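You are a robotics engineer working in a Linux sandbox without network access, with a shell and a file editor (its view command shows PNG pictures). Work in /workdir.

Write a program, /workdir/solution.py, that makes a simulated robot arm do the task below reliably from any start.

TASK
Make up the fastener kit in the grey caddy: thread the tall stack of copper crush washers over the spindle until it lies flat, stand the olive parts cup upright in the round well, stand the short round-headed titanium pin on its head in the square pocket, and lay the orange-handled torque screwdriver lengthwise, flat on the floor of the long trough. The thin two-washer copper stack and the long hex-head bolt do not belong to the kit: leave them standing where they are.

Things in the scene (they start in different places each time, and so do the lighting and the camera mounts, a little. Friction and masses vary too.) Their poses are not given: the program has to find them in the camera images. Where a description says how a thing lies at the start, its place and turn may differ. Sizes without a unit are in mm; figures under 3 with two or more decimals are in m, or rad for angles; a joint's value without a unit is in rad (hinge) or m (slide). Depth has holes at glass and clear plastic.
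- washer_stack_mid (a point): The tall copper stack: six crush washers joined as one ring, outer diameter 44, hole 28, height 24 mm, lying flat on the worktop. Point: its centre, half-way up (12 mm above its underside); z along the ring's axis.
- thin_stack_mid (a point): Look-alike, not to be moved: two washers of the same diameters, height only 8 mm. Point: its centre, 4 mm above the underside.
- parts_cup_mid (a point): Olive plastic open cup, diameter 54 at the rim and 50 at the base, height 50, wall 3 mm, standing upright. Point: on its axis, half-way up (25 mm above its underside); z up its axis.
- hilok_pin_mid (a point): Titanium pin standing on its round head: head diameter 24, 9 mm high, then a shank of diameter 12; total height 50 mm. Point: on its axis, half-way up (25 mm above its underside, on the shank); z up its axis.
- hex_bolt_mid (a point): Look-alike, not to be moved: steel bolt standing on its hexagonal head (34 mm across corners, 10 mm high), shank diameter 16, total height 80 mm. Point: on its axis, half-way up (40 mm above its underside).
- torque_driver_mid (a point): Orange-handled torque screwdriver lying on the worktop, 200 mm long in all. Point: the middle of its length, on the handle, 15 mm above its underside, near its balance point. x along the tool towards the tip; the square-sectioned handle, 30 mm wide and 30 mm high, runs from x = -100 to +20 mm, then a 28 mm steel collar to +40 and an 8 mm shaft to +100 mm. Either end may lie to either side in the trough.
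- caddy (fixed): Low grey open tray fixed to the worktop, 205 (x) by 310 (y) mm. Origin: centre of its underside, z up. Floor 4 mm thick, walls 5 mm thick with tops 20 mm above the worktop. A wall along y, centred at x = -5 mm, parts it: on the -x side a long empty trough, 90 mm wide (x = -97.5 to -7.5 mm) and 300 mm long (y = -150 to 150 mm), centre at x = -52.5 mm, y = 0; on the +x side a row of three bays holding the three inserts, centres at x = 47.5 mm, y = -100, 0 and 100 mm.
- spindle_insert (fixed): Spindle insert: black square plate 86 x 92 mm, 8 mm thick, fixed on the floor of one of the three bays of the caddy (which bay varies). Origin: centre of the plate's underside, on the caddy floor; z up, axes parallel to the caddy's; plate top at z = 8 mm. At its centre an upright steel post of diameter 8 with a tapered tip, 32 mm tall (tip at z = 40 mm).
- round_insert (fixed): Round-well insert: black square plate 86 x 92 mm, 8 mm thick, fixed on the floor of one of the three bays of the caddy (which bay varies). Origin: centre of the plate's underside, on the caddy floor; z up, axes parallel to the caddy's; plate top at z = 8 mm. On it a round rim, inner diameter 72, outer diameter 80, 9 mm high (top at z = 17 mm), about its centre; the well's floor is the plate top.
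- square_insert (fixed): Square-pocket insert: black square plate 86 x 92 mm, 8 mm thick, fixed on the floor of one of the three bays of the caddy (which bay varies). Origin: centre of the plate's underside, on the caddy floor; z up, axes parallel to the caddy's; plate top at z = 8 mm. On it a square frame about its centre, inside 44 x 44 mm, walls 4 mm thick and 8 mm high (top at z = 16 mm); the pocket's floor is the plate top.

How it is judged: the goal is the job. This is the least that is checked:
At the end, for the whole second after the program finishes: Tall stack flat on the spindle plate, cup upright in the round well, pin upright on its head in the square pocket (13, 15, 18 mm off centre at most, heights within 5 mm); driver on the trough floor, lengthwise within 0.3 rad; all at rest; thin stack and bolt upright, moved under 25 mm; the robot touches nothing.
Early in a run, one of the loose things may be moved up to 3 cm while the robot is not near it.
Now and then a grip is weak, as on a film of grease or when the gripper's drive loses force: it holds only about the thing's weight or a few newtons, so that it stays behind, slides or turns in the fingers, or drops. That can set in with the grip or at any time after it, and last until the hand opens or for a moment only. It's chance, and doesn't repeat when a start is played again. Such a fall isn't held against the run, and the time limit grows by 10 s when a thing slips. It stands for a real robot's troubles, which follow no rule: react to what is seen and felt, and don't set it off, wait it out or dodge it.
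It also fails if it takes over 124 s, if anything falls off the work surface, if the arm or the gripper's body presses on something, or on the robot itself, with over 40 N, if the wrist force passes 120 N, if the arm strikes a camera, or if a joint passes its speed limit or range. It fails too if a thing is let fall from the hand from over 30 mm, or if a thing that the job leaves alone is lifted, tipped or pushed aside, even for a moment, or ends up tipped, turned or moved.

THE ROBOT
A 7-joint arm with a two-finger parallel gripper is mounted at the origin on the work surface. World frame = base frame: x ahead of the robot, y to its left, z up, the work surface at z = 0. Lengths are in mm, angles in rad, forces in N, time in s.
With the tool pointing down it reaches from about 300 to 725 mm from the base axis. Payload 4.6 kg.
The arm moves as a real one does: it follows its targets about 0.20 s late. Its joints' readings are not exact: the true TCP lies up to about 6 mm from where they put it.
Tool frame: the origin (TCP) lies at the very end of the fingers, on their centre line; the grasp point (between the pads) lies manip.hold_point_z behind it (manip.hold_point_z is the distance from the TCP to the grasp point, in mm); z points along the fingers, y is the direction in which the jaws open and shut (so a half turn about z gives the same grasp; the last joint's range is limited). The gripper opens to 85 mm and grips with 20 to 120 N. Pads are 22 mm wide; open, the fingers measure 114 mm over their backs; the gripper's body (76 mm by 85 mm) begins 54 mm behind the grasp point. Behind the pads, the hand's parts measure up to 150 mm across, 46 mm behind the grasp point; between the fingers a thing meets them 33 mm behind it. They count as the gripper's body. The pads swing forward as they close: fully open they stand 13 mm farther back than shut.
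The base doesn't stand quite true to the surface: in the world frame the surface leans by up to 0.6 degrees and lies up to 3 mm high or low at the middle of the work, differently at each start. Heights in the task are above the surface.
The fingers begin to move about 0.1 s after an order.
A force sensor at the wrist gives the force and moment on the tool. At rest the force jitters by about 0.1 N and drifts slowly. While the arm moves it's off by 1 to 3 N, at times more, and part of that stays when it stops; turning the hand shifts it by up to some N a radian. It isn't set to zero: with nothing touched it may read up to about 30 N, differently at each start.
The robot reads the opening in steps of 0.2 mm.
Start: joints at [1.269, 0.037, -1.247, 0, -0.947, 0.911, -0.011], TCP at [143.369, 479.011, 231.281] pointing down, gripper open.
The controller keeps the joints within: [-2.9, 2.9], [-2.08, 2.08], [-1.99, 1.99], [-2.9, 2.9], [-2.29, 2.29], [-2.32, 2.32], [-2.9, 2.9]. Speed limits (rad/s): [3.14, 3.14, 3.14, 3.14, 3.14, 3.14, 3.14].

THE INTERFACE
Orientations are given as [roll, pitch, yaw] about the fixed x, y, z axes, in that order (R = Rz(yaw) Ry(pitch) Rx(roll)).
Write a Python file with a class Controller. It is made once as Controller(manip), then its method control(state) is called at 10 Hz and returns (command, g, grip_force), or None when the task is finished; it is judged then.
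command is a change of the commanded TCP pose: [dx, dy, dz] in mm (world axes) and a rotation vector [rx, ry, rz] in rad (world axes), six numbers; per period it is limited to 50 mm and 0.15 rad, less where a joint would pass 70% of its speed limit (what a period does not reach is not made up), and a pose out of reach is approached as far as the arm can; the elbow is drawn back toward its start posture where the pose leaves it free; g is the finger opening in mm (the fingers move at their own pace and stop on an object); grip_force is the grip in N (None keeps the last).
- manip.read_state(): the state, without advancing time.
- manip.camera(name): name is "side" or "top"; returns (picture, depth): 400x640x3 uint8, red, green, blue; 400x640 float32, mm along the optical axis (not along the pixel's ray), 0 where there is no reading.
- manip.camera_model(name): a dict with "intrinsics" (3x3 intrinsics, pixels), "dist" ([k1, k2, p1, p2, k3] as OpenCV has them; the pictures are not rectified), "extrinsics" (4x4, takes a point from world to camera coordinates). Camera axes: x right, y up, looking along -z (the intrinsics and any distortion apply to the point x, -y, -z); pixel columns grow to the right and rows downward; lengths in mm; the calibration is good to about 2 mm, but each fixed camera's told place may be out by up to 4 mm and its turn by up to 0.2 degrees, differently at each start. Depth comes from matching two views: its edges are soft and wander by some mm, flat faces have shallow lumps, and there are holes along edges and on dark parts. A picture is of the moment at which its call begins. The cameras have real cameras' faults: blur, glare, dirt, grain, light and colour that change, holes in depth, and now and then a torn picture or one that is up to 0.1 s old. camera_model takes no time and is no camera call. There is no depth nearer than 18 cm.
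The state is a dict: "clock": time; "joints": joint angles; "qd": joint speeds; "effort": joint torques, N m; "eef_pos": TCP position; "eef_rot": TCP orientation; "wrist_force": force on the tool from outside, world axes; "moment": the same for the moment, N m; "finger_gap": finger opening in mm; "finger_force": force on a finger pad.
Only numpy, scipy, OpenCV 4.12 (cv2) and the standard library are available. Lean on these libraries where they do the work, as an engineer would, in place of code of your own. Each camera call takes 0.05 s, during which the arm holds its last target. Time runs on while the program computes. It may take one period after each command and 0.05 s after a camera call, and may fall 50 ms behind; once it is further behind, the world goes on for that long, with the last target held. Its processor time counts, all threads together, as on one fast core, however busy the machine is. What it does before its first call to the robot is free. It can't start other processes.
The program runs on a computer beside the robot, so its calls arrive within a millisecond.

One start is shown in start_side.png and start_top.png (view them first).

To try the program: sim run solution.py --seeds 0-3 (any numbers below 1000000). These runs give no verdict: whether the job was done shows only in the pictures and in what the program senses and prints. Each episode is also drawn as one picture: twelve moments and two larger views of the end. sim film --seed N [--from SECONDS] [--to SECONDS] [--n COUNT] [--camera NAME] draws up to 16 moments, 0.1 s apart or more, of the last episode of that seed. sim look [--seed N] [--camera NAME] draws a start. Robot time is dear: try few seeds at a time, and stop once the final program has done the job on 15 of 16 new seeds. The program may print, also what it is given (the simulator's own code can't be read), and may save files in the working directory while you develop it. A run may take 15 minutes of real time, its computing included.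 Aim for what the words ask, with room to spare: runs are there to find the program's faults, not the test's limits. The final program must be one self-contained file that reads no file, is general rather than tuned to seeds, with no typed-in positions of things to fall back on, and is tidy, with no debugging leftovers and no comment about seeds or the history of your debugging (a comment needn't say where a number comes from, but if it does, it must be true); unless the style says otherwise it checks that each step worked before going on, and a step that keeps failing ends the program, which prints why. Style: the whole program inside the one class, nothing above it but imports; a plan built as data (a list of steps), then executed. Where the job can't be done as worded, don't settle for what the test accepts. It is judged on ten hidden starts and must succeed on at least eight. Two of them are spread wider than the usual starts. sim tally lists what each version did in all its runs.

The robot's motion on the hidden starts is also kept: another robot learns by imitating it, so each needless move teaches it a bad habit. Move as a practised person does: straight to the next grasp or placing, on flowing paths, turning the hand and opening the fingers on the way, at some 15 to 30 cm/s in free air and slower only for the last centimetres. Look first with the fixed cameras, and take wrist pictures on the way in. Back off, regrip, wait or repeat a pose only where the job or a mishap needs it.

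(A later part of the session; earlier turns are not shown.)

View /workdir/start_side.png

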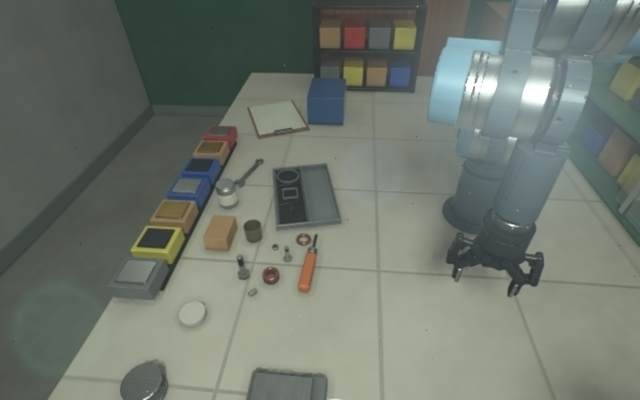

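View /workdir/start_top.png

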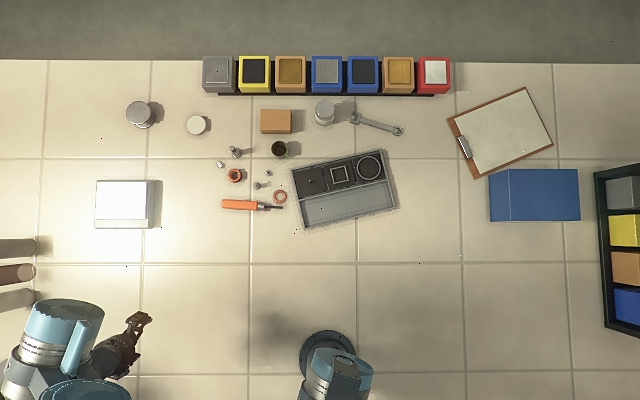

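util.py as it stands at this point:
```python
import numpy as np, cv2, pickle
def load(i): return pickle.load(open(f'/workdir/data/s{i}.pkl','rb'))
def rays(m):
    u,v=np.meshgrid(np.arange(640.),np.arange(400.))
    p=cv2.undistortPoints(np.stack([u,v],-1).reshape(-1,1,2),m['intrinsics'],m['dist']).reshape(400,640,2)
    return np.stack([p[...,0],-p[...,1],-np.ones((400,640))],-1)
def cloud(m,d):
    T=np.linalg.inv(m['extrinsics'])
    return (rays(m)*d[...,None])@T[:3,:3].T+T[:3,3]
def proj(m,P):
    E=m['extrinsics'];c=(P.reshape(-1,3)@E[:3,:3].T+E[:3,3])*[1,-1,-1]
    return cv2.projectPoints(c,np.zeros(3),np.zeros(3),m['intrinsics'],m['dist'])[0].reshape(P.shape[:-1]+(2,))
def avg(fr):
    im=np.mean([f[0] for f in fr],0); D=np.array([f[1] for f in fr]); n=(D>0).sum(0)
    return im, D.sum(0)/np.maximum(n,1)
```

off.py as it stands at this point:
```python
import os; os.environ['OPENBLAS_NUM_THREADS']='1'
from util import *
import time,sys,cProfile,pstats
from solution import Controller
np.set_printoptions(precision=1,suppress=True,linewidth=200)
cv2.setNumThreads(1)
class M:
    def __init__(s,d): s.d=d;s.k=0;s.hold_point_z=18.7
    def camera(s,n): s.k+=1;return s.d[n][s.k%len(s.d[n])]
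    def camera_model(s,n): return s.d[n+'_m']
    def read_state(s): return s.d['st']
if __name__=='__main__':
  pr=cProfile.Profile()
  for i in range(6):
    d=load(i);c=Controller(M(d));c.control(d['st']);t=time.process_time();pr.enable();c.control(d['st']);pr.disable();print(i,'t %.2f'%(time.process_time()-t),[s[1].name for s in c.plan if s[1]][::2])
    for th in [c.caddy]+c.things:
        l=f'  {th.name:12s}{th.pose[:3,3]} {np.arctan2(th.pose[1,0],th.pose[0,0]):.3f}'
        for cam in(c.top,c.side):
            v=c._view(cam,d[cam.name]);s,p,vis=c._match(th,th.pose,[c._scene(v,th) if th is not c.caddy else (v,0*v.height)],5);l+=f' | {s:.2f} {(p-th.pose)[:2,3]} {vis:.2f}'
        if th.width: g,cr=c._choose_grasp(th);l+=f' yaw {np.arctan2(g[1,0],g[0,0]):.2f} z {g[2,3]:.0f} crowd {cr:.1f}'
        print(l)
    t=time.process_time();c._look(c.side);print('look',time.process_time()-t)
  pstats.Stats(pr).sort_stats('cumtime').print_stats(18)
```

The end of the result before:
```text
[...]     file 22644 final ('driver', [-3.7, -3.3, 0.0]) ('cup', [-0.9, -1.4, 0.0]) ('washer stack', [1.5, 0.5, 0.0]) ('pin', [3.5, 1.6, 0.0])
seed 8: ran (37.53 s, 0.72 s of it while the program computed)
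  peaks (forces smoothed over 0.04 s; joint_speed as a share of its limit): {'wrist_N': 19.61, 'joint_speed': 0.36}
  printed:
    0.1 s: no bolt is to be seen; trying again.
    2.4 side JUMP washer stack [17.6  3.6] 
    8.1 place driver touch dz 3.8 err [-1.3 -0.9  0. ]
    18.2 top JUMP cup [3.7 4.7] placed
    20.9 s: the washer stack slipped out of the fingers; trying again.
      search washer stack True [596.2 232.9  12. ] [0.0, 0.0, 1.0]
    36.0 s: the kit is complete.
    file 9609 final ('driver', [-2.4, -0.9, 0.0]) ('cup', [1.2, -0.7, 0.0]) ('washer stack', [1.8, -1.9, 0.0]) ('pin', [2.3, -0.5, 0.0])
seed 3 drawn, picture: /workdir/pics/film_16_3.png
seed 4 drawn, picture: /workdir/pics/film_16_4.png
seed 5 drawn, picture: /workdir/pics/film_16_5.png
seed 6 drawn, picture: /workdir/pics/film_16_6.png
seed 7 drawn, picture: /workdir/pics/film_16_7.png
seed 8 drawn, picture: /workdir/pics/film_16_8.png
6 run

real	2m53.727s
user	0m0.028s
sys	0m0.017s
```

```bash
cd /workdir; cat >> util.py <<'E'
def run(k):
    d=pickle.load(open(f'/workdir/data/r{k}.pkl','rb'))
    d['pics']=[(n,st,(cv2.imdecode(im,1),(D/10).astype(np.float32)),s) for n,st,(im,D),s in d['pics']];return d
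def trace(k,a,b):
    np.set_printoptions(precision=1,suppress=True,linewidth=200,floatmode='fixed')
    log=pickle.load(open(f'/workdir/data/r{k}.pkl','rb'))['log']
    for p,l in zip(log,log[1:]):
        if a<=l['clock']<=b: print('%.2f'%l['clock'],l['step'][:9],l['pos'],'tz%.1f v%.0f'%(l['tgt'][2],np.linalg.norm(l['pos']-p['pos'])/(l['clock']-p['clock'])),'F%.1f'%(l['wrist_force']-log[0]['wrist_force'])[2],'g%.0f %.1f %.1f'%(l['g'],l['finger_gap'],l['finger_force']))
E
python3 - <<'E'
from util import *
trace(21547,8.4,18.5);print();trace(9609,20,21.2);print();trace(9609,7.6,8.6)
for k in (27710,6326):
  d=pickle.load(open(f'/workdir/data/r{k}.pkl','rb'))
  for e in d['ev']:
    if e[0]=='sight': print('%.1f'%e[1],e[2].round(),None if e[3] is None else np.array(e[3][:4]))
d=run(9609);o=[]
for n,st,(im,D),_ in d['pics'][:3]+d['pics'][6:8]:
    P=cloud(d['top_m'],D);h=cv2.applyColorMap(np.clip((P[...,2]+10)*255/100,0,255).astype(np.uint8),cv2.COLORMAP_TURBO); h[D==0]=0
    o.append(np.vstack([im[110:240,190:330,::-1],h[110:240,190:330]]))
cv2.imwrite('pics/a.png',cv2.resize(np.hstack(o),None,fx=2.5,fy=2.5,interpolation=0))
E
```

View /workdir/pics/a.png

```text
8.45 pick cup [ 531.4 -177.2   31.7] tz73.3 v102 F-0.7 g80 43.0 0.0
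8.55 pick cup [ 532.3 -176.4   45.5] tz81.9 v139 F-0.4 g80 56.2 0.0
8.65 pick cup [ 536.9 -169.9   60.4] tz86.0 v168 F-0.1 g80 70.6 0.0
8.75 pick cup [ 546.1 -156.3   73.0] tz87.6 v207 F0.7 g80 79.9 0.0
8.85 pick cup [ 557.4 -137.6   81.0] tz90.1 v233 F0.4 g80 80.0 0.0
9.00 pick cup [ 575.5 -109.0   86.9] tz94.8 v229 F0.4 g80 80.0 0.0
9.10 pick cup [586.6 -90.9  89.4] tz99.5 v214 F0.2 g80 80.0 0.0
9.25 pick cup [604.4 -63.2  94.1] tz103.7 v222 F0.1 g80 80.0 0.0
9.35 pick cup [615.3 -45.5  97.5] tz102.9 v210 F0.3 g80 80.0 0.0
9.45 pick cup [628.4 -25.3 101.4] tz100.1 v244 F-0.1 g80 80.0 0.0
9.60 pick cup [647.0   4.2 103.6] tz95.0 v233 F1.2 g80 80.0 0.0
9.70 pick cup [658.2  22.1 102.8] tz87.3 v212 F1.2 g80 80.0 0.0
9.80 pick cup [670.2  40.9  99.8] tz76.7 v225 F0.3 g80 80.0 0.0
9.95 pick cup [684.0  63.6  91.9] tz65.9 v185 F0.1 g80 80.0 0.0
10.05 pick cup [690.2  73.8  85.0] tz57.1 v138 F1.3 g80 80.0 0.0
10.15 pick cup [694.0  80.5  75.5] tz48.4 v123 F0.6 g80 80.0 0.0
10.25 pick cup [696.3  83.7  66.2] tz39.7 v101 F-0.3 g80 80.0 0.0
10.35 pick cup [697.5  84.9  57.3] tz31.0 v91 F0.4 g80 80.0 0.0
10.45 pick cup [697.7  85.3  48.2] tz23.3 v91 F0.1 g80 80.0 0.0
10.55 pick cup [697.8  85.5  39.2] tz18.0 v90 F0.1 g80 80.0 0.0
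10.65 pick cup [697.7  85.6  30.9] tz18.0 v83 F-0.5 g80 80.0 0.0
10.75 pick cup [697.6  85.7  24.1] tz18.0 v68 F-0.3 g80 80.0 0.0
10.85 pick cup [697.6  85.7  20.5] tz18.0 v36 F-0.1 g0 80.0 0.0
10.95 pick cup [697.7  85.8  19.2] tz18.0 v13 F0.2 g0 80.0 0.0
11.10 pick cup [697.9  85.8  18.6] tz18.0 v4 F-0.0 g0 60.3 0.0
11.25 place cup [698.1  85.8  18.8] tz23.0 v2 F18.7 g0 53.6 22.8
11.35 place cup [698.1  85.8  18.7] tz32.2 v1 F-1.0 g0 53.5 25.8
11.45 place cup [697.8  85.8  19.5] tz45.1 v8 F-0.9 g0 54.4 3.6
11.55 place cup [697.3  85.7  25.4] tz57.4 v59 F-0.5 g0 54.8 1.2
11.65 place cup [697.0  84.5  35.5] tz65.6 v102 F-0.0 g0 52.3 3.0
11.75 place cup [695.4  77.9  47.6] tz69.7 v138 F-0.8 g0 51.5 0.0
11.85 find cup [691.1  64.5  58.3] tz75.6 v177 F1.3 g0 36.8 0.0
11.95 find cup [685.0  46.1  65.5] tz89.9 v206 F0.0 g0 20.9 0.0
12.05 find cup [681.0  34.2  71.6] tz104.1 v141 F-0.2 g0 4.7 0.0
12.15 find cup [679.0  29.6  80.2] tz110.0 v99 F0.4 g0 0.0 0.0
12.25 find cup [678.3  28.3  92.2] tz110.0 v121 F0.3 g0 0.0 0.0
12.35 find cup [678.5  27.9 102.2] tz110.0 v101 F0.7 g0 0.0 0.0
12.45 pick cup [678.4  27.6 107.1] tz110.0 v49 F-0.0 g80 0.0 0.0
13.06 pick cup [678.1  27.4 110.3] tz110.0 v5 F-0.3 g80 0.0 0.0
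13.16 pick cup [678.5  29.1 110.8] tz110.0 v19 F-0.6 g80 13.4 0.0
13.31 pick cup [681.3  37.3 110.6] tz93.4 v58 F-0.5 g80 35.7 0.0
13.41 pick cup [684.0  45.2 109.8] tz76.4 v85 F1.1 g80 50.7 0.0
13.51 pick cup [686.4  51.8 102.9] tz74.0 v98 F1.1 g80 65.4 0.0
13.61 pick cup [688.0  56.7  90.3] tz66.3 v136 F0.1 g80 78.9 0.0
13.76 pick cup [690.7  68.7  77.0] tz57.2 v121 F0.0 g80 80.0 0.0
13.86 pick cup [693.5  76.5  71.5] tz48.5 v99 F0.4 g80 80.0 0.0
13.96 pick cup [695.6  81.6  64.7] tz39.8 v88 F0.4 g80 80.0 0.0
14.06 pick cup [696.5  83.7  56.7] tz31.1 v83 F-0.5 g80 80.0 0.0
14.16 pick cup [696.5  84.3  47.9] tz23.3 v89 F0.4 g80 80.0 0.0
14.26 pick cup [696.4  84.5  39.1] tz18.0 v88 F-0.6 g80 80.0 0.0
14.36 pick cup [696.4  84.6  30.8] tz18.0 v83 F-0.0 g80 80.0 0.0
14.46 pick cup [696.2  84.6  24.0] tz18.0 v68 F-0.3 g80 80.0 0.0
14.56 pick cup [696.2  84.7  20.4] tz18.0 v36 F0.2 g0 80.0 0.0
14.66 pick cup [696.3  84.7  19.2] tz18.0 v13 F0.2 g0 80.0 0.0
14.81 pick cup [696.5  84.8  18.6] tz18.0 v4 F0.5 g0 60.3 0.3
14.96 place cup [696.6  84.8  18.6] tz23.0 v1 F14.4 g0 51.8 24.1
15.06 place cup [696.6  84.8  18.7] tz32.1 v0 F11.2 g0 51.8 24.0
15.16 place cup [696.5  84.8  19.5] tz44.9 v8 F-0.9 g0 51.8 26.2
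15.26 place cup [695.8  84.8  25.2] tz57.3 v58 F-1.1 g0 51.8 26.2
15.36 place cup [695.5  83.6  35.3] tz65.5 v102 F-1.1 g0 51.8 26.2
15.46 place cup [694.0  77.1  47.3] tz69.6 v137 F-0.3 g0 51.8 26.2
15.56 place cup [690.0  63.9  58.2] tz73.7 v176 F-0.9 g0 51.8 26.2
15.66 place cup [683.7  44.7  65.3] tz91.5 v214 F-0.7 g0 51.8 26.2
15.76 place cup [676.5  23.2  71.1] tz89.4 v233 F-2.0 g0 51.8 26.2
15.91 place cup [669.2  -0.6  85.0] tz84.4 v191 F0.2 g0 51.8 26.2
16.01 place cup [663.5 -16.7  88.4] tz75.9 v174 F0.0 g0 51.8 26.2
16.16 place cup [654.2 -42.9  85.6] tz64.4 v186 F-0.5 g0 51.8 26.2
16.26 place cup [649.8 -56.8  80.8] tz53.5 v153 F0.1 g0 51.8 26.2
16.36 place cup [645.8 -68.4  72.5] tz45.9 v148 F0.5 g0 51.8 26.2
16.46 place cup [642.7 -75.4  62.8] tz40.6 v124 F-0.5 g0 51.8 26.2
16.56 place cup [642.0 -78.6  54.0] tz37.1 v93 F-1.3 g0 51.8 26.2
16.66 place cup [641.6 -79.6  46.8] tz34.7 v73 F-0.3 g0 51.8 26.2
16.76 place cup [641.5 -80.0  41.6] tz33.0 v53 F-0.0 g0 51.8 26.2
16.86 place cup [641.5 -80.2  37.9] tz32.1 v36 F-0.3 g0 51.8 26.2
16.96 place cup [641.5 -80.3  35.3] tz31.2 v26 F-0.3 g0 51.8 26.2
17.06 place cup [641.5 -80.4  33.7] tz30.3 v17 F-0.3 g0 51.8 26.2
17.16 place cup [641.5 -80.5  32.5] tz29.4 v12 F-0.0 g0 51.8 26.2
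17.26 place cup [641.5 -80.5  31.5] tz28.5 v10 F-0.1 g0 51.8 26.2
17.36 place cup [641.7 -80.6  31.1] tz31.1 v4 F12.6 g0 51.8 27.2
17.46 place cup [642.1 -80.6  31.0] tz31.1 v4 F17.0 g67 51.8 27.6
17.56 place cup [642.1 -80.6  31.0] tz31.1 v0 F17.1 g67 51.8 27.6
17.71 pick wash [642.0 -80.6  30.9] tz36.3 v1 F-0.2 g67 67.0 0.0
17.86 pick wash [641.7 -80.5  30.8] tz45.9 v3 F-0.6 g67 67.0 0.0
17.96 pick wash [640.9 -80.4  32.7] tz60.0 v20 F-1.2 g67 67.0 0.0
18.06 pick wash [641.1 -80.4  39.3] tz78.5 v66 F-0.2 g70 67.0 0.0
18.16 pick wash [641.4 -80.4  50.2] tz97.2 v109 F0.1 g70 67.0 0.0
18.26 pick wash [641.6 -80.2  65.0] tz108.0 v149 F-0.4 g70 69.9 0.0
18.36 pick wash [641.7 -74.8  82.0] tz112.8 v179 F0.3 g70 69.9 0.0
18.46 pick wash [641.6 -59.6  96.5] tz114.8 v210 F1.0 g70 69.9 0.0

20.01 pick wash [604.6 274.4   7.4] tz7.0 v4 F0.1 g0 49.6 0.0
20.16 place was [604.7 274.5   7.5] tz12.1 v1 F16.5 g0 42.2 23.6
20.26 place was [604.7 274.4   7.4] tz21.5 v0 F-1.5 g0 41.9 28.6
20.36 place was [604.5 274.3   8.3] tz34.7 v9 F-2.6 g0 41.9 28.6
20.46 place was [603.9 274.1  14.3] tz48.7 v61 F-3.1 g0 41.9 28.6
20.56 place was [603.7 273.1  24.7] tz59.1 v105 F-1.8 g0 42.1 23.0
20.66 place was [603.2 267.3  37.8] tz65.5 v143 F-1.7 g0 42.1 22.3
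20.76 place was [601.1 254.5  50.2] tz68.4 v180 F-1.9 g0 42.1 18.7
20.86 find wash [597.7 235.2  59.6] tz74.5 v217 F0.2 g0 34.1 0.0
20.96 find wash [593.5 212.9  65.8] tz89.2 v235 F-0.0 g0 18.1 0.0
21.06 find wash [590.4 199.0  71.5] tz103.9 v153 F-0.2 g0 2.0 0.0
21.16 find wash [589.2 193.5  80.0] tz110.0 v102 F-0.4 g0 0.0 0.0

7.66 place dri [ 405.3 -269.4   25.3] tz16.0 v59 F-2.3 g0 29.3 26.2
7.76 place dri [ 405.2 -269.8   21.2] tz15.1 v41 F-1.8 g0 29.3 26.2
7.86 place dri [ 405.2 -270.0   18.4] tz14.2 v28 F-0.2 g0 29.3 26.5
7.96 place dri [ 405.3 -270.2   16.8] tz16.8 v16 F1.5 g0 29.3 26.7
8.06 place dri [ 405.3 -270.3   15.7] tz16.8 v11 F1.3 g43 29.3 26.7
8.16 place dri [ 405.3 -270.3   15.6] tz16.8 v1 F1.6 g43 29.3 26.7
8.31 pick cup [ 405.1 -270.2   15.8] tz22.0 v2 F0.1 g43 43.0 0.0
8.46 pick cup [ 405.0 -270.1   16.4] tz31.4 v4 F-0.2 g43 43.0 0.0
8.56 pick cup [ 404.9 -270.1   19.1] tz45.3 v27 F-0.4 g43 43.0 0.0
1.9 [  87.0  -48.0 -181.0] [241.1 428.4  -0.6   4.2]
2.5 [ 103.0  -61.0 -116.0] [272.4 407.3  -0.6   4.7]
2.9 [133.0 -76.0 -35.0] [316.5 382.5  -1.1   4.8]
3.9 [  1.0   0.0 -14.0] [357.2 360.7   1.0   3.0]
6.2 [  75.0 -263.0    4.0] [467.8 -22.6  -1.3   8.6]
6.5 [  64.0 -224.0   -5.0] [484.3 -80.7   0.4   8.2]
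8.2 [-0.0 -0.0 -0.0] [ 510.1 -171.7    1.6    3.3]
9.3 [ 42.0 251.0  47.0] [523.4 -98.8  -2.8   0.2]
9.9 [ 33.0 211.0  25.0] None
10.3 [ 34.0 203.0 -52.0] [561.2 133.4  -0.9  -1.8]
11.4 [  1.0   1.0 -13.0] [567.3 168.3   0.2   2.6]
13.0 [  32.0 -266.0   45.0] None
13.2 [  25.0 -208.0   -8.0] [599.5 -89.4   0.0   8.6]
14.9 [-1.0  0.0 -0.0] [ 608.7 -161.7    0.2    5.0]
15.7 [ 14.0  41.0 173.0] [ 610.4 -157.5   -1.5    1.9]
16.3 [ 52.0 154.0 -96.0] [640.6 -58.4  -2.3  -0.9]
16.6 [ 66.0 183.0 -40.0] [654.3 -13.5  -0.4  -0.3]
17.6 [  1.0   1.0 -13.0] [671.8  46.4  -0.7   2.3]
19.3 [ -58.0 -268.0    6.0] [ 635.0 -151.0   -0.2    9.0]
19.6 [ -39.0 -196.0  -47.0] [ 620.0 -226.4    2.0    6.2]
21.4 [ 0.0 -0.0 -0.0] [ 613.8 -262.7   -1.8    1.2]
23.4 [ 14.0 276.0   5.0] [629.5  59.2  -1.3  -3.0]
24.0 [ 15.0 249.0   1.0] [636.3 198.7  -0.1  -2.0]
24.4 [ 11.0 199.0 -48.0] [639.8 274.3   0.7  -1.3]
25.4 [  2.0   1.0 -13.0] [641.8 309.7   0.8   2.3]
27.1 [ -27.0 -274.0   33.0] [620.5  74.8  -0.1   7.7]
27.4 [ -21.0 -216.0   -7.0] [614.7  16.3   0.9   7.8]
29.0 [-0.0  0.0 -0.0] [606.7 -61.8  -2.6   2.9]
30.2 [-3.0  0.0 18.0] [606.3 -61.7  -1.3   4.0]
30.3 [-2.0  0.0 13.0] [606.2 -61.6  -0.3   3.4]
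1.5 [ 165.0 -152.0  -69.0] [215.5 411.9  -4.5   6.1]
2.1 [  92.0  -83.0 -177.0] [280.6 347.2  -2.8   4.7]
2.5 [ 160.0 -149.0  -46.0] [325.7 303.9  -3.2   5.7]
3.5 [  1.0   0.0 -14.0] [370.9 260.3   0.5   3.2]
5.5 [ 122.0 -248.0   11.0] [511.1 -23.3  -2.9   5.4]
5.8 [ 101.0 -201.0   -8.0] [537.5 -77.0  -1.5   5.7]
7.5 [ 1.0 -0.0  0.0] [ 574.4 -152.5    1.9    0.9]
8.7 [ 29.0 265.0  33.0] None
9.3 [ 29.0 247.0   2.0] None
9.7 [ 23.0 196.0 -49.0] [608.5 154.4   0.5  -2.5]
10.7 [  1.0   1.0 -13.0] [612.0 191.7   2.5   1.5]
12.7 [  34.0 -277.0    0.0] [ 648.8 -114.5    0.2    3.6]
13.0 [  25.0 -218.0  -12.0] [ 655.6 -173.8   -0.3    3.0]
14.7 [-0.0  0.0 -0.0] [ 665.4 -252.8   -0.4   -1.1]
16.8 [-105.0  259.0   -4.0] None
17.4 [-94.0 233.0  -7.0] [482.5 198.1   1.7  -2.9]
17.7 [-78.0 194.0 -51.0] [460.9 250.5   1.9  -0.7]
18.7 [  1.0   1.0 -14.0] [439.4 300.9   1.1   2.9]
21.1 [ 128.0 -248.0   -3.0] None
21.5 [  96.0 -185.0  -65.0] [ 655.3 -118.0   -1.7    2.5]
23.4 [-0.0 -0.0 -0.0] [ 672.6 -151.7    1.6   -0.2]
25.0 [-49.0 268.0   7.0] [636.1  50.2   2.7  -4.0]
25.6 [-38.0 213.0   5.0] [610.3 188.0   1.2  -3.6]
26.1 [-37.0 201.0 -54.0] [593.2 283.5   1.4  -2.2]
27.1 [  1.0   1.0 -13.0] [587.4 316.9   2.1   2.3]
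28.9 [  64.0 -259.0   29.0] [647.3  72.3   0.1   6.0]
29.2 [  48.0 -202.0  -12.0] [660.6  17.1   1.0   5.6]
30.8 [ 0.0 -0.0  0.0] [678.1 -52.1   3.2   0.3]
32.0 [-4.0  0.0 17.0] [677.5 -52.1   2.3   1.5]
32.1 [-4.0  0.0 12.0] [677.2 -52.1   1.8   1.3]
```

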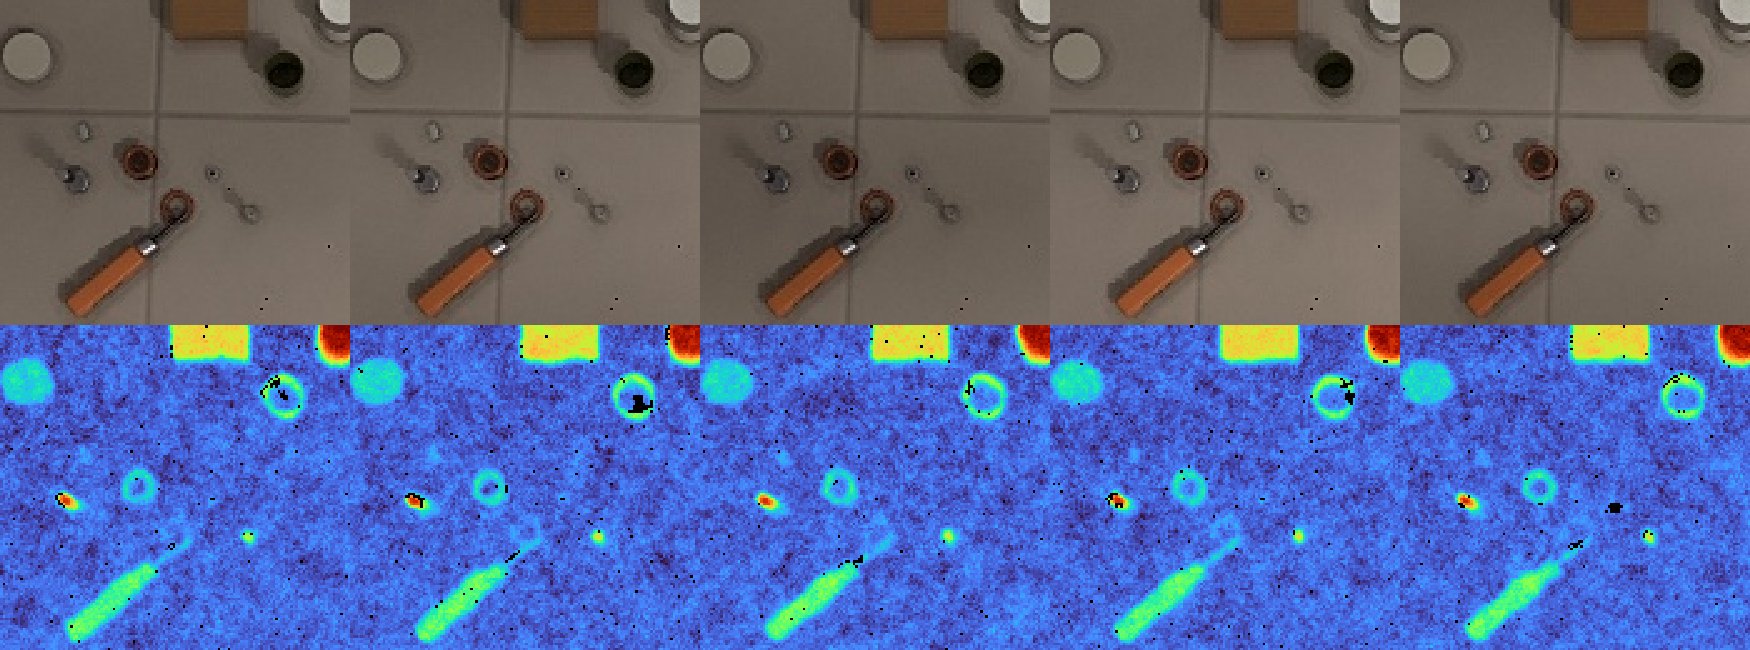

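```bash
cd /workdir; cat > v5.py <<'E'
from off import *
import glob,collections
ks=[27710,26846,21547,6326,22644,9609]
S=collections.defaultdict(list);o=[]
for k in ks:
    d=run(k)
    for e in d['ev']:
        if e[0]=='match' and e[1]>.5 and e[7]>.5: S[e[2],e[3],e[4]].append(e[5])
    if k==9609: print([(e[2],round(float(e[5]),2),e[6].round().tolist()) for e in d['ev'] if e[0]=='match' and e[1]<1.5 and e[2]=='bolt'])
    for n in('driver','cup','washer stack','pin'):
        print(k,n,np.array([l['finger_force'] for l in d['log'] if l['step']=='place '+n and l['g']==0])[:34])
    row=[]
    for cam,ims,z in(('top',[p[2][0] for p in d['pics'] if p[0]=='top' and p[3]=='pick pin'][-1:],30),('side',[e[0] for e in d['end']],18)):
        X,Y=np.meshgrid(np.arange(115,-115,-.8),np.arange(170,-190,-.8),indexing='ij');P=np.stack([X,Y,0*X+z],-1)@d['caddy'][:3,:3].T+d['caddy'][:3,3]
        row.append(cv2.remap(np.mean(ims,0).astype(np.uint8),proj(d[cam+'_m'],P).astype(np.float32),None,cv2.INTER_CUBIC)[...,::-1])
    o.append(np.hstack(row))
cv2.imwrite('pics/a.png',cv2.convertScaleAbs(np.vstack([np.hstack(o[i:i+2]) for i in(0,2,4)]),alpha=1.5))
for k,v in sorted(S.items()): print(k,len(v),np.percentile(v,[0,5,25,50]).round(2).tolist())
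E
python3 v5.py
```

View /workdir/pics/a.png

```text
27710 driver [25.2 24.6 24.9 24.9 24.9 24.9 24.9 24.9 24.9 24.9 24.9 24.9 24.9 24.9 24.9 24.9 24.9 24.9 24.9 24.9 24.9 24.9 24.9 24.9 24.9 24.9 24.9 24.9 24.9 24.9 24.9 24.9 24.9 24.9]
27710 cup [21.9 23.  26.3 26.3 26.3 26.3 26.3 26.3 26.3 26.3 26.3 26.3 26.3 26.3 26.3 26.3 26.3 26.3 26.3 26.3 26.3 26.3 26.3 26.3 26.3 26.3 26.3 26.3 26.3 26.9]
27710 washer stack [22.9 23.3 25.6 25.6 25.6 25.6 25.6 25.6 25.6 25.6 25.6 25.6 25.6 25.6 25.6 25.6 25.6 25.6 25.6 25.6 25.6 25.6 25.6 25.6 25.6 25.6 25.6 25.6 25.6 25.6 25.6 25.6 26.5]
27710 pin [26.2 26.2 25.7 25.7 25.7 25.7 25.7 25.7 25.7 25.7 25.7 25.7 25.7 25.7 25.7 25.7 25.7 25.7 25.7 25.7 25.7 25.7 25.7 25.7 25.7 25.7 25.7 25.7 25.7 25.7 26.5]
26846 driver [24.8 24.6 24.8 24.8 24.8 24.8 24.9 24.9 24.9 24.8 24.8 24.8 24.8 24.8 24.8 24.8 24.8 24.8 24.8 24.8 24.8 24.8 24.8 24.8 24.8 24.8 24.8 24.8 24.8 24.8 24.8 24.8 24.8 27.5]
26846 cup [22.5 23.5 26.3 26.3 26.3 26.3 26.3 26.3 26.3 26.3 26.3 26.3 26.3 26.3 26.3 26.3 26.3 26.3 26.3 26.3 26.3 26.3 26.3 26.3 26.3 26.3 26.3 26.3 26.3 26.3 26.3 26.3 26.3 26.3]
26846 washer stack [24.1 23.9 25.6 25.6 25.6 25.6 25.6 25.6 25.6 25.6 25.6 25.6 25.6 25.6 25.6 25.6 25.6 25.6 25.6 25.6 25.6 25.6 25.6 25.6 25.6 25.6 25.6 25.6 25.6 25.6 25.6 26.6]
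26846 pin [26.5 26.5 26.1 26.1 26.1 26.1 26.1 26.1 26.1 26.1 26.1 26.1 26.1 26.1 26.1 26.1 26.1 26.1 26.1 26.1 26.1 26.1 26.1 26.1 26.1 26.1 26.1 26.1 26.1 26.1 26.1 26.1 26.1 26.1]
21547 driver [24.5 23.9 24.8 24.8 24.8 24.8 24.8 24.8 24.8 24.8 24.8 24.8 24.8 24.8 24.8 24.8 24.8 24.8 24.8 24.8 24.8 24.8 24.8 24.8 24.8 24.8 24.8 24.8 24.8 24.8 24.8 24.8 24.8 24.8]
21547 cup [22.8 25.8  3.6  1.2  3.   0.  24.1 24.  26.2 26.2 26.2 26.2 26.2 26.2 26.2 26.2 26.2 26.2 26.2 26.2 26.2 26.2 26.2 26.2 26.2 26.2 26.2 26.2 26.2 27.2]
21547 washer stack [23.4 23.5 25.6 25.6 25.6 25.7 25.7 25.7 25.7 25.7 25.7 25.7 25.7 25.7 25.7 26.4 26.4 26.4 26.4 26.4 26.4 26.4 26.4 26.4 26.4 26.4 26.4 26.4 26.4 26.4 26.4 26.4 26.4 26.4]
21547 pin [26.4 26.4 25.7 25.7 25.7 25.7 25.7 25.7 25.7 25.7 25.7 25.7 25.7 25.7 25.7 25.7 25.7 25.7 25.7 25.7 25.7 25.7 25.7 25.7 25.7 25.7 25.7 25.7 25.7 25.7 25.7 25.7 25.7 25.7]
6326 driver [24.6 24.2 24.7 24.7 24.7 24.7 24.7 24.8 24.8 24.7 24.7 24.7 24.7 24.7 24.7 24.7 24.7 24.7 24.7 24.7 24.7 24.7 24.7 24.7 24.7 24.7 24.7 24.7 24.7 24.7 24.7 24.7 24.7 24.7]
6326 cup [23.6 23.9 26.2 26.2 26.2 26.2 26.2 26.2 26.2 26.2 26.2 26.2 26.2 26.2 26.2 26.2 26.2 26.2 26.2 26.2 26.2 26.2 26.2 26.2 26.2 26.2 26.2 26.2 26.2 26.2 26.2 26.2 26.2 26.4]
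6326 washer stack [23.5 23.5 25.7 25.7 25.7 25.7 25.7 25.7 25.7 25.7 25.7 25.7 25.7 25.7 25.7 25.7 25.7 25.7 25.7 25.7 25.7 25.7 25.7 25.7 25.7 25.7 25.7 25.7 25.7 25.7 25.7 25.7 25.7 25.7]
6326 pin [26.5 26.5 26.  26.  26.  26.  26.  26.  26.  26.  26.  26.  26.  26.  26.  26.  26.  26.  26.  26.  26.  26.  26.  26.  26.  26.  26.  26.  26.  26.  26.  26.8]
22644 driver [25.7 24.8 24.8 24.8 24.8 24.8 24.8 24.8 24.8 24.8 24.8 24.8 24.8 24.8 24.8 24.8 24.8 24.8 24.8 24.8 24.8 24.8 24.8 24.9 24.9 24.9 24.9 24.9 24.9 24.8 24.8 24.8 24.8 24.8]
22644 cup [22.5 30.5  4.7  2.2  2.  23.4 23.6 26.2 26.2 26.2 26.2 26.2 26.2 26.2 26.2 26.2 26.2 26.2 26.2 26.2 26.2 26.2 26.2 26.2 26.2 26.2 26.2 26.2 26.2 26.2 26.2 26.2 26.2 26.2]
22644 washer stack [23.9 23.7 26.1 31.2 31.2 31.2 31.2 31.2 31.2 31.2 31.2 31.2 31.2 31.2 31.2 31.2 31.2 31.2 31.2 31.2 31.2 31.2 31.2 31.2 31.2 31.2 31.2 31.2 31.2 31.2 31.2 31.2 31.2 31.2]
22644 pin [26.3 26.3 25.7 25.7 25.7 25.7 25.7 25.7 25.7 25.7 25.7 25.7 25.7 25.7 25.7 25.7 25.7 25.7 25.7 25.7 25.7 25.7 25.7 25.7 25.7 25.7 25.7 25.7 25.7 25.7 25.7 25.7 25.7 25.7]
[('bolt', 0.54, [563.0, 356.0]), ('bolt', 0.61, [521.0, 114.0]), ('bolt', 0.39, [684.0, 63.0]), ('bolt', 0.44, [398.0, 332.0]), ('bolt', 0.34, [728.0, 71.0]), ('bolt', 0.67, [562.0, 352.0]), ('bolt', 0.61, [521.0, 114.0]), ('bolt', 0.39, [684.0, 63.0]), ('bolt', 0.45, [398.0, 332.0]), ('bolt', 0.3, [728.0, 76.0]), ('bolt', 0.97, [559.0, 348.0])]
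9609 driver [25.  24.7 24.7 24.7 24.7 24.7 24.7 24.7 24.7 24.7 26.3 26.3 26.3 26.3 26.2 26.2 26.2 26.2 26.2 26.2 26.2 26.2 26.2 26.2 26.2 26.2 26.2 26.2 26.2 26.2 26.2 26.5 26.7]
9609 cup [23.  23.8 26.3 26.3 26.3 26.3 26.3 26.3 26.3 26.3 26.3 26.3 26.3 26.3 26.3 26.3 26.3 26.3 26.3 26.3 26.3 26.3 26.3 26.3 26.3 26.3 26.3 26.3 26.3 26.3 26.3 26.3 26.3 26.4]
9609 washer stack [23.6 28.6 28.6 28.6 23.  22.3 18.7 23.9 23.8 25.6 25.6 25.6 25.6 25.6 25.6 25.6 25.6 25.6 25.6 25.6 25.6 25.6 25.6 25.6 25.6 25.6 25.6 25.6 25.6 25.6 25.6 25.6 25.6 25.6]
9609 pin [26.2 26.2 25.7 25.7 25.7 25.7 25.7 25.7 25.7 25.7 25.7 25.7 25.7 25.7 25.7 25.7 25.7 25.7 25.7 25.7 25.7 25.7 25.7 25.7 25.7 25.7 25.7 27. ]
('bolt', 'side', False) 180 [0.91, 0.93, 0.94, 0.95]
('bolt', 'top', False) 69 [0.3, 0.63, 0.89, 0.92]
('caddy', 'top', False) 2 [0.7, 0.71, 0.74, 0.78]
('cup', 'side', False) 69 [0.67, 0.88, 0.92, 0.93]
('cup', 'side', True) 58 [0.56, 0.91, 0.93, 0.94]
('cup', 'top', False) 27 [0.46, 0.54, 0.82, 0.84]
('cup', 'top', True) 28 [0.78, 0.79, 0.82, 0.85]
('driver', 'side', False) 20 [0.89, 0.89, 0.91, 0.92]
('driver', 'side', True) 135 [0.84, 0.88, 0.9, 0.91]
('driver', 'top', False) 8 [0.89, 0.9, 0.91, 0.92]
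('driver', 'top', True) 39 [0.88, 0.88, 0.9, 0.92]
('pin', 'side', False) 152 [0.85, 0.9, 0.92, 0.93]
('pin', 'side', True) 12 [0.83, 0.84, 0.86, 0.9]
('pin', 'top', False) 52 [0.46, 0.54, 0.87, 0.89]
('washer stack', 'side', False) 115 [0.61, 0.81, 0.89, 0.9]
('washer stack', 'side', True) 25 [0.5, 0.57, 0.75, 0.83]
('washer stack', 'top', False) 40 [0.55, 0.58, 0.85, 0.87]
('washer stack', 'top', True) 15 [0.83, 0.83, 0.85, 0.86]
```

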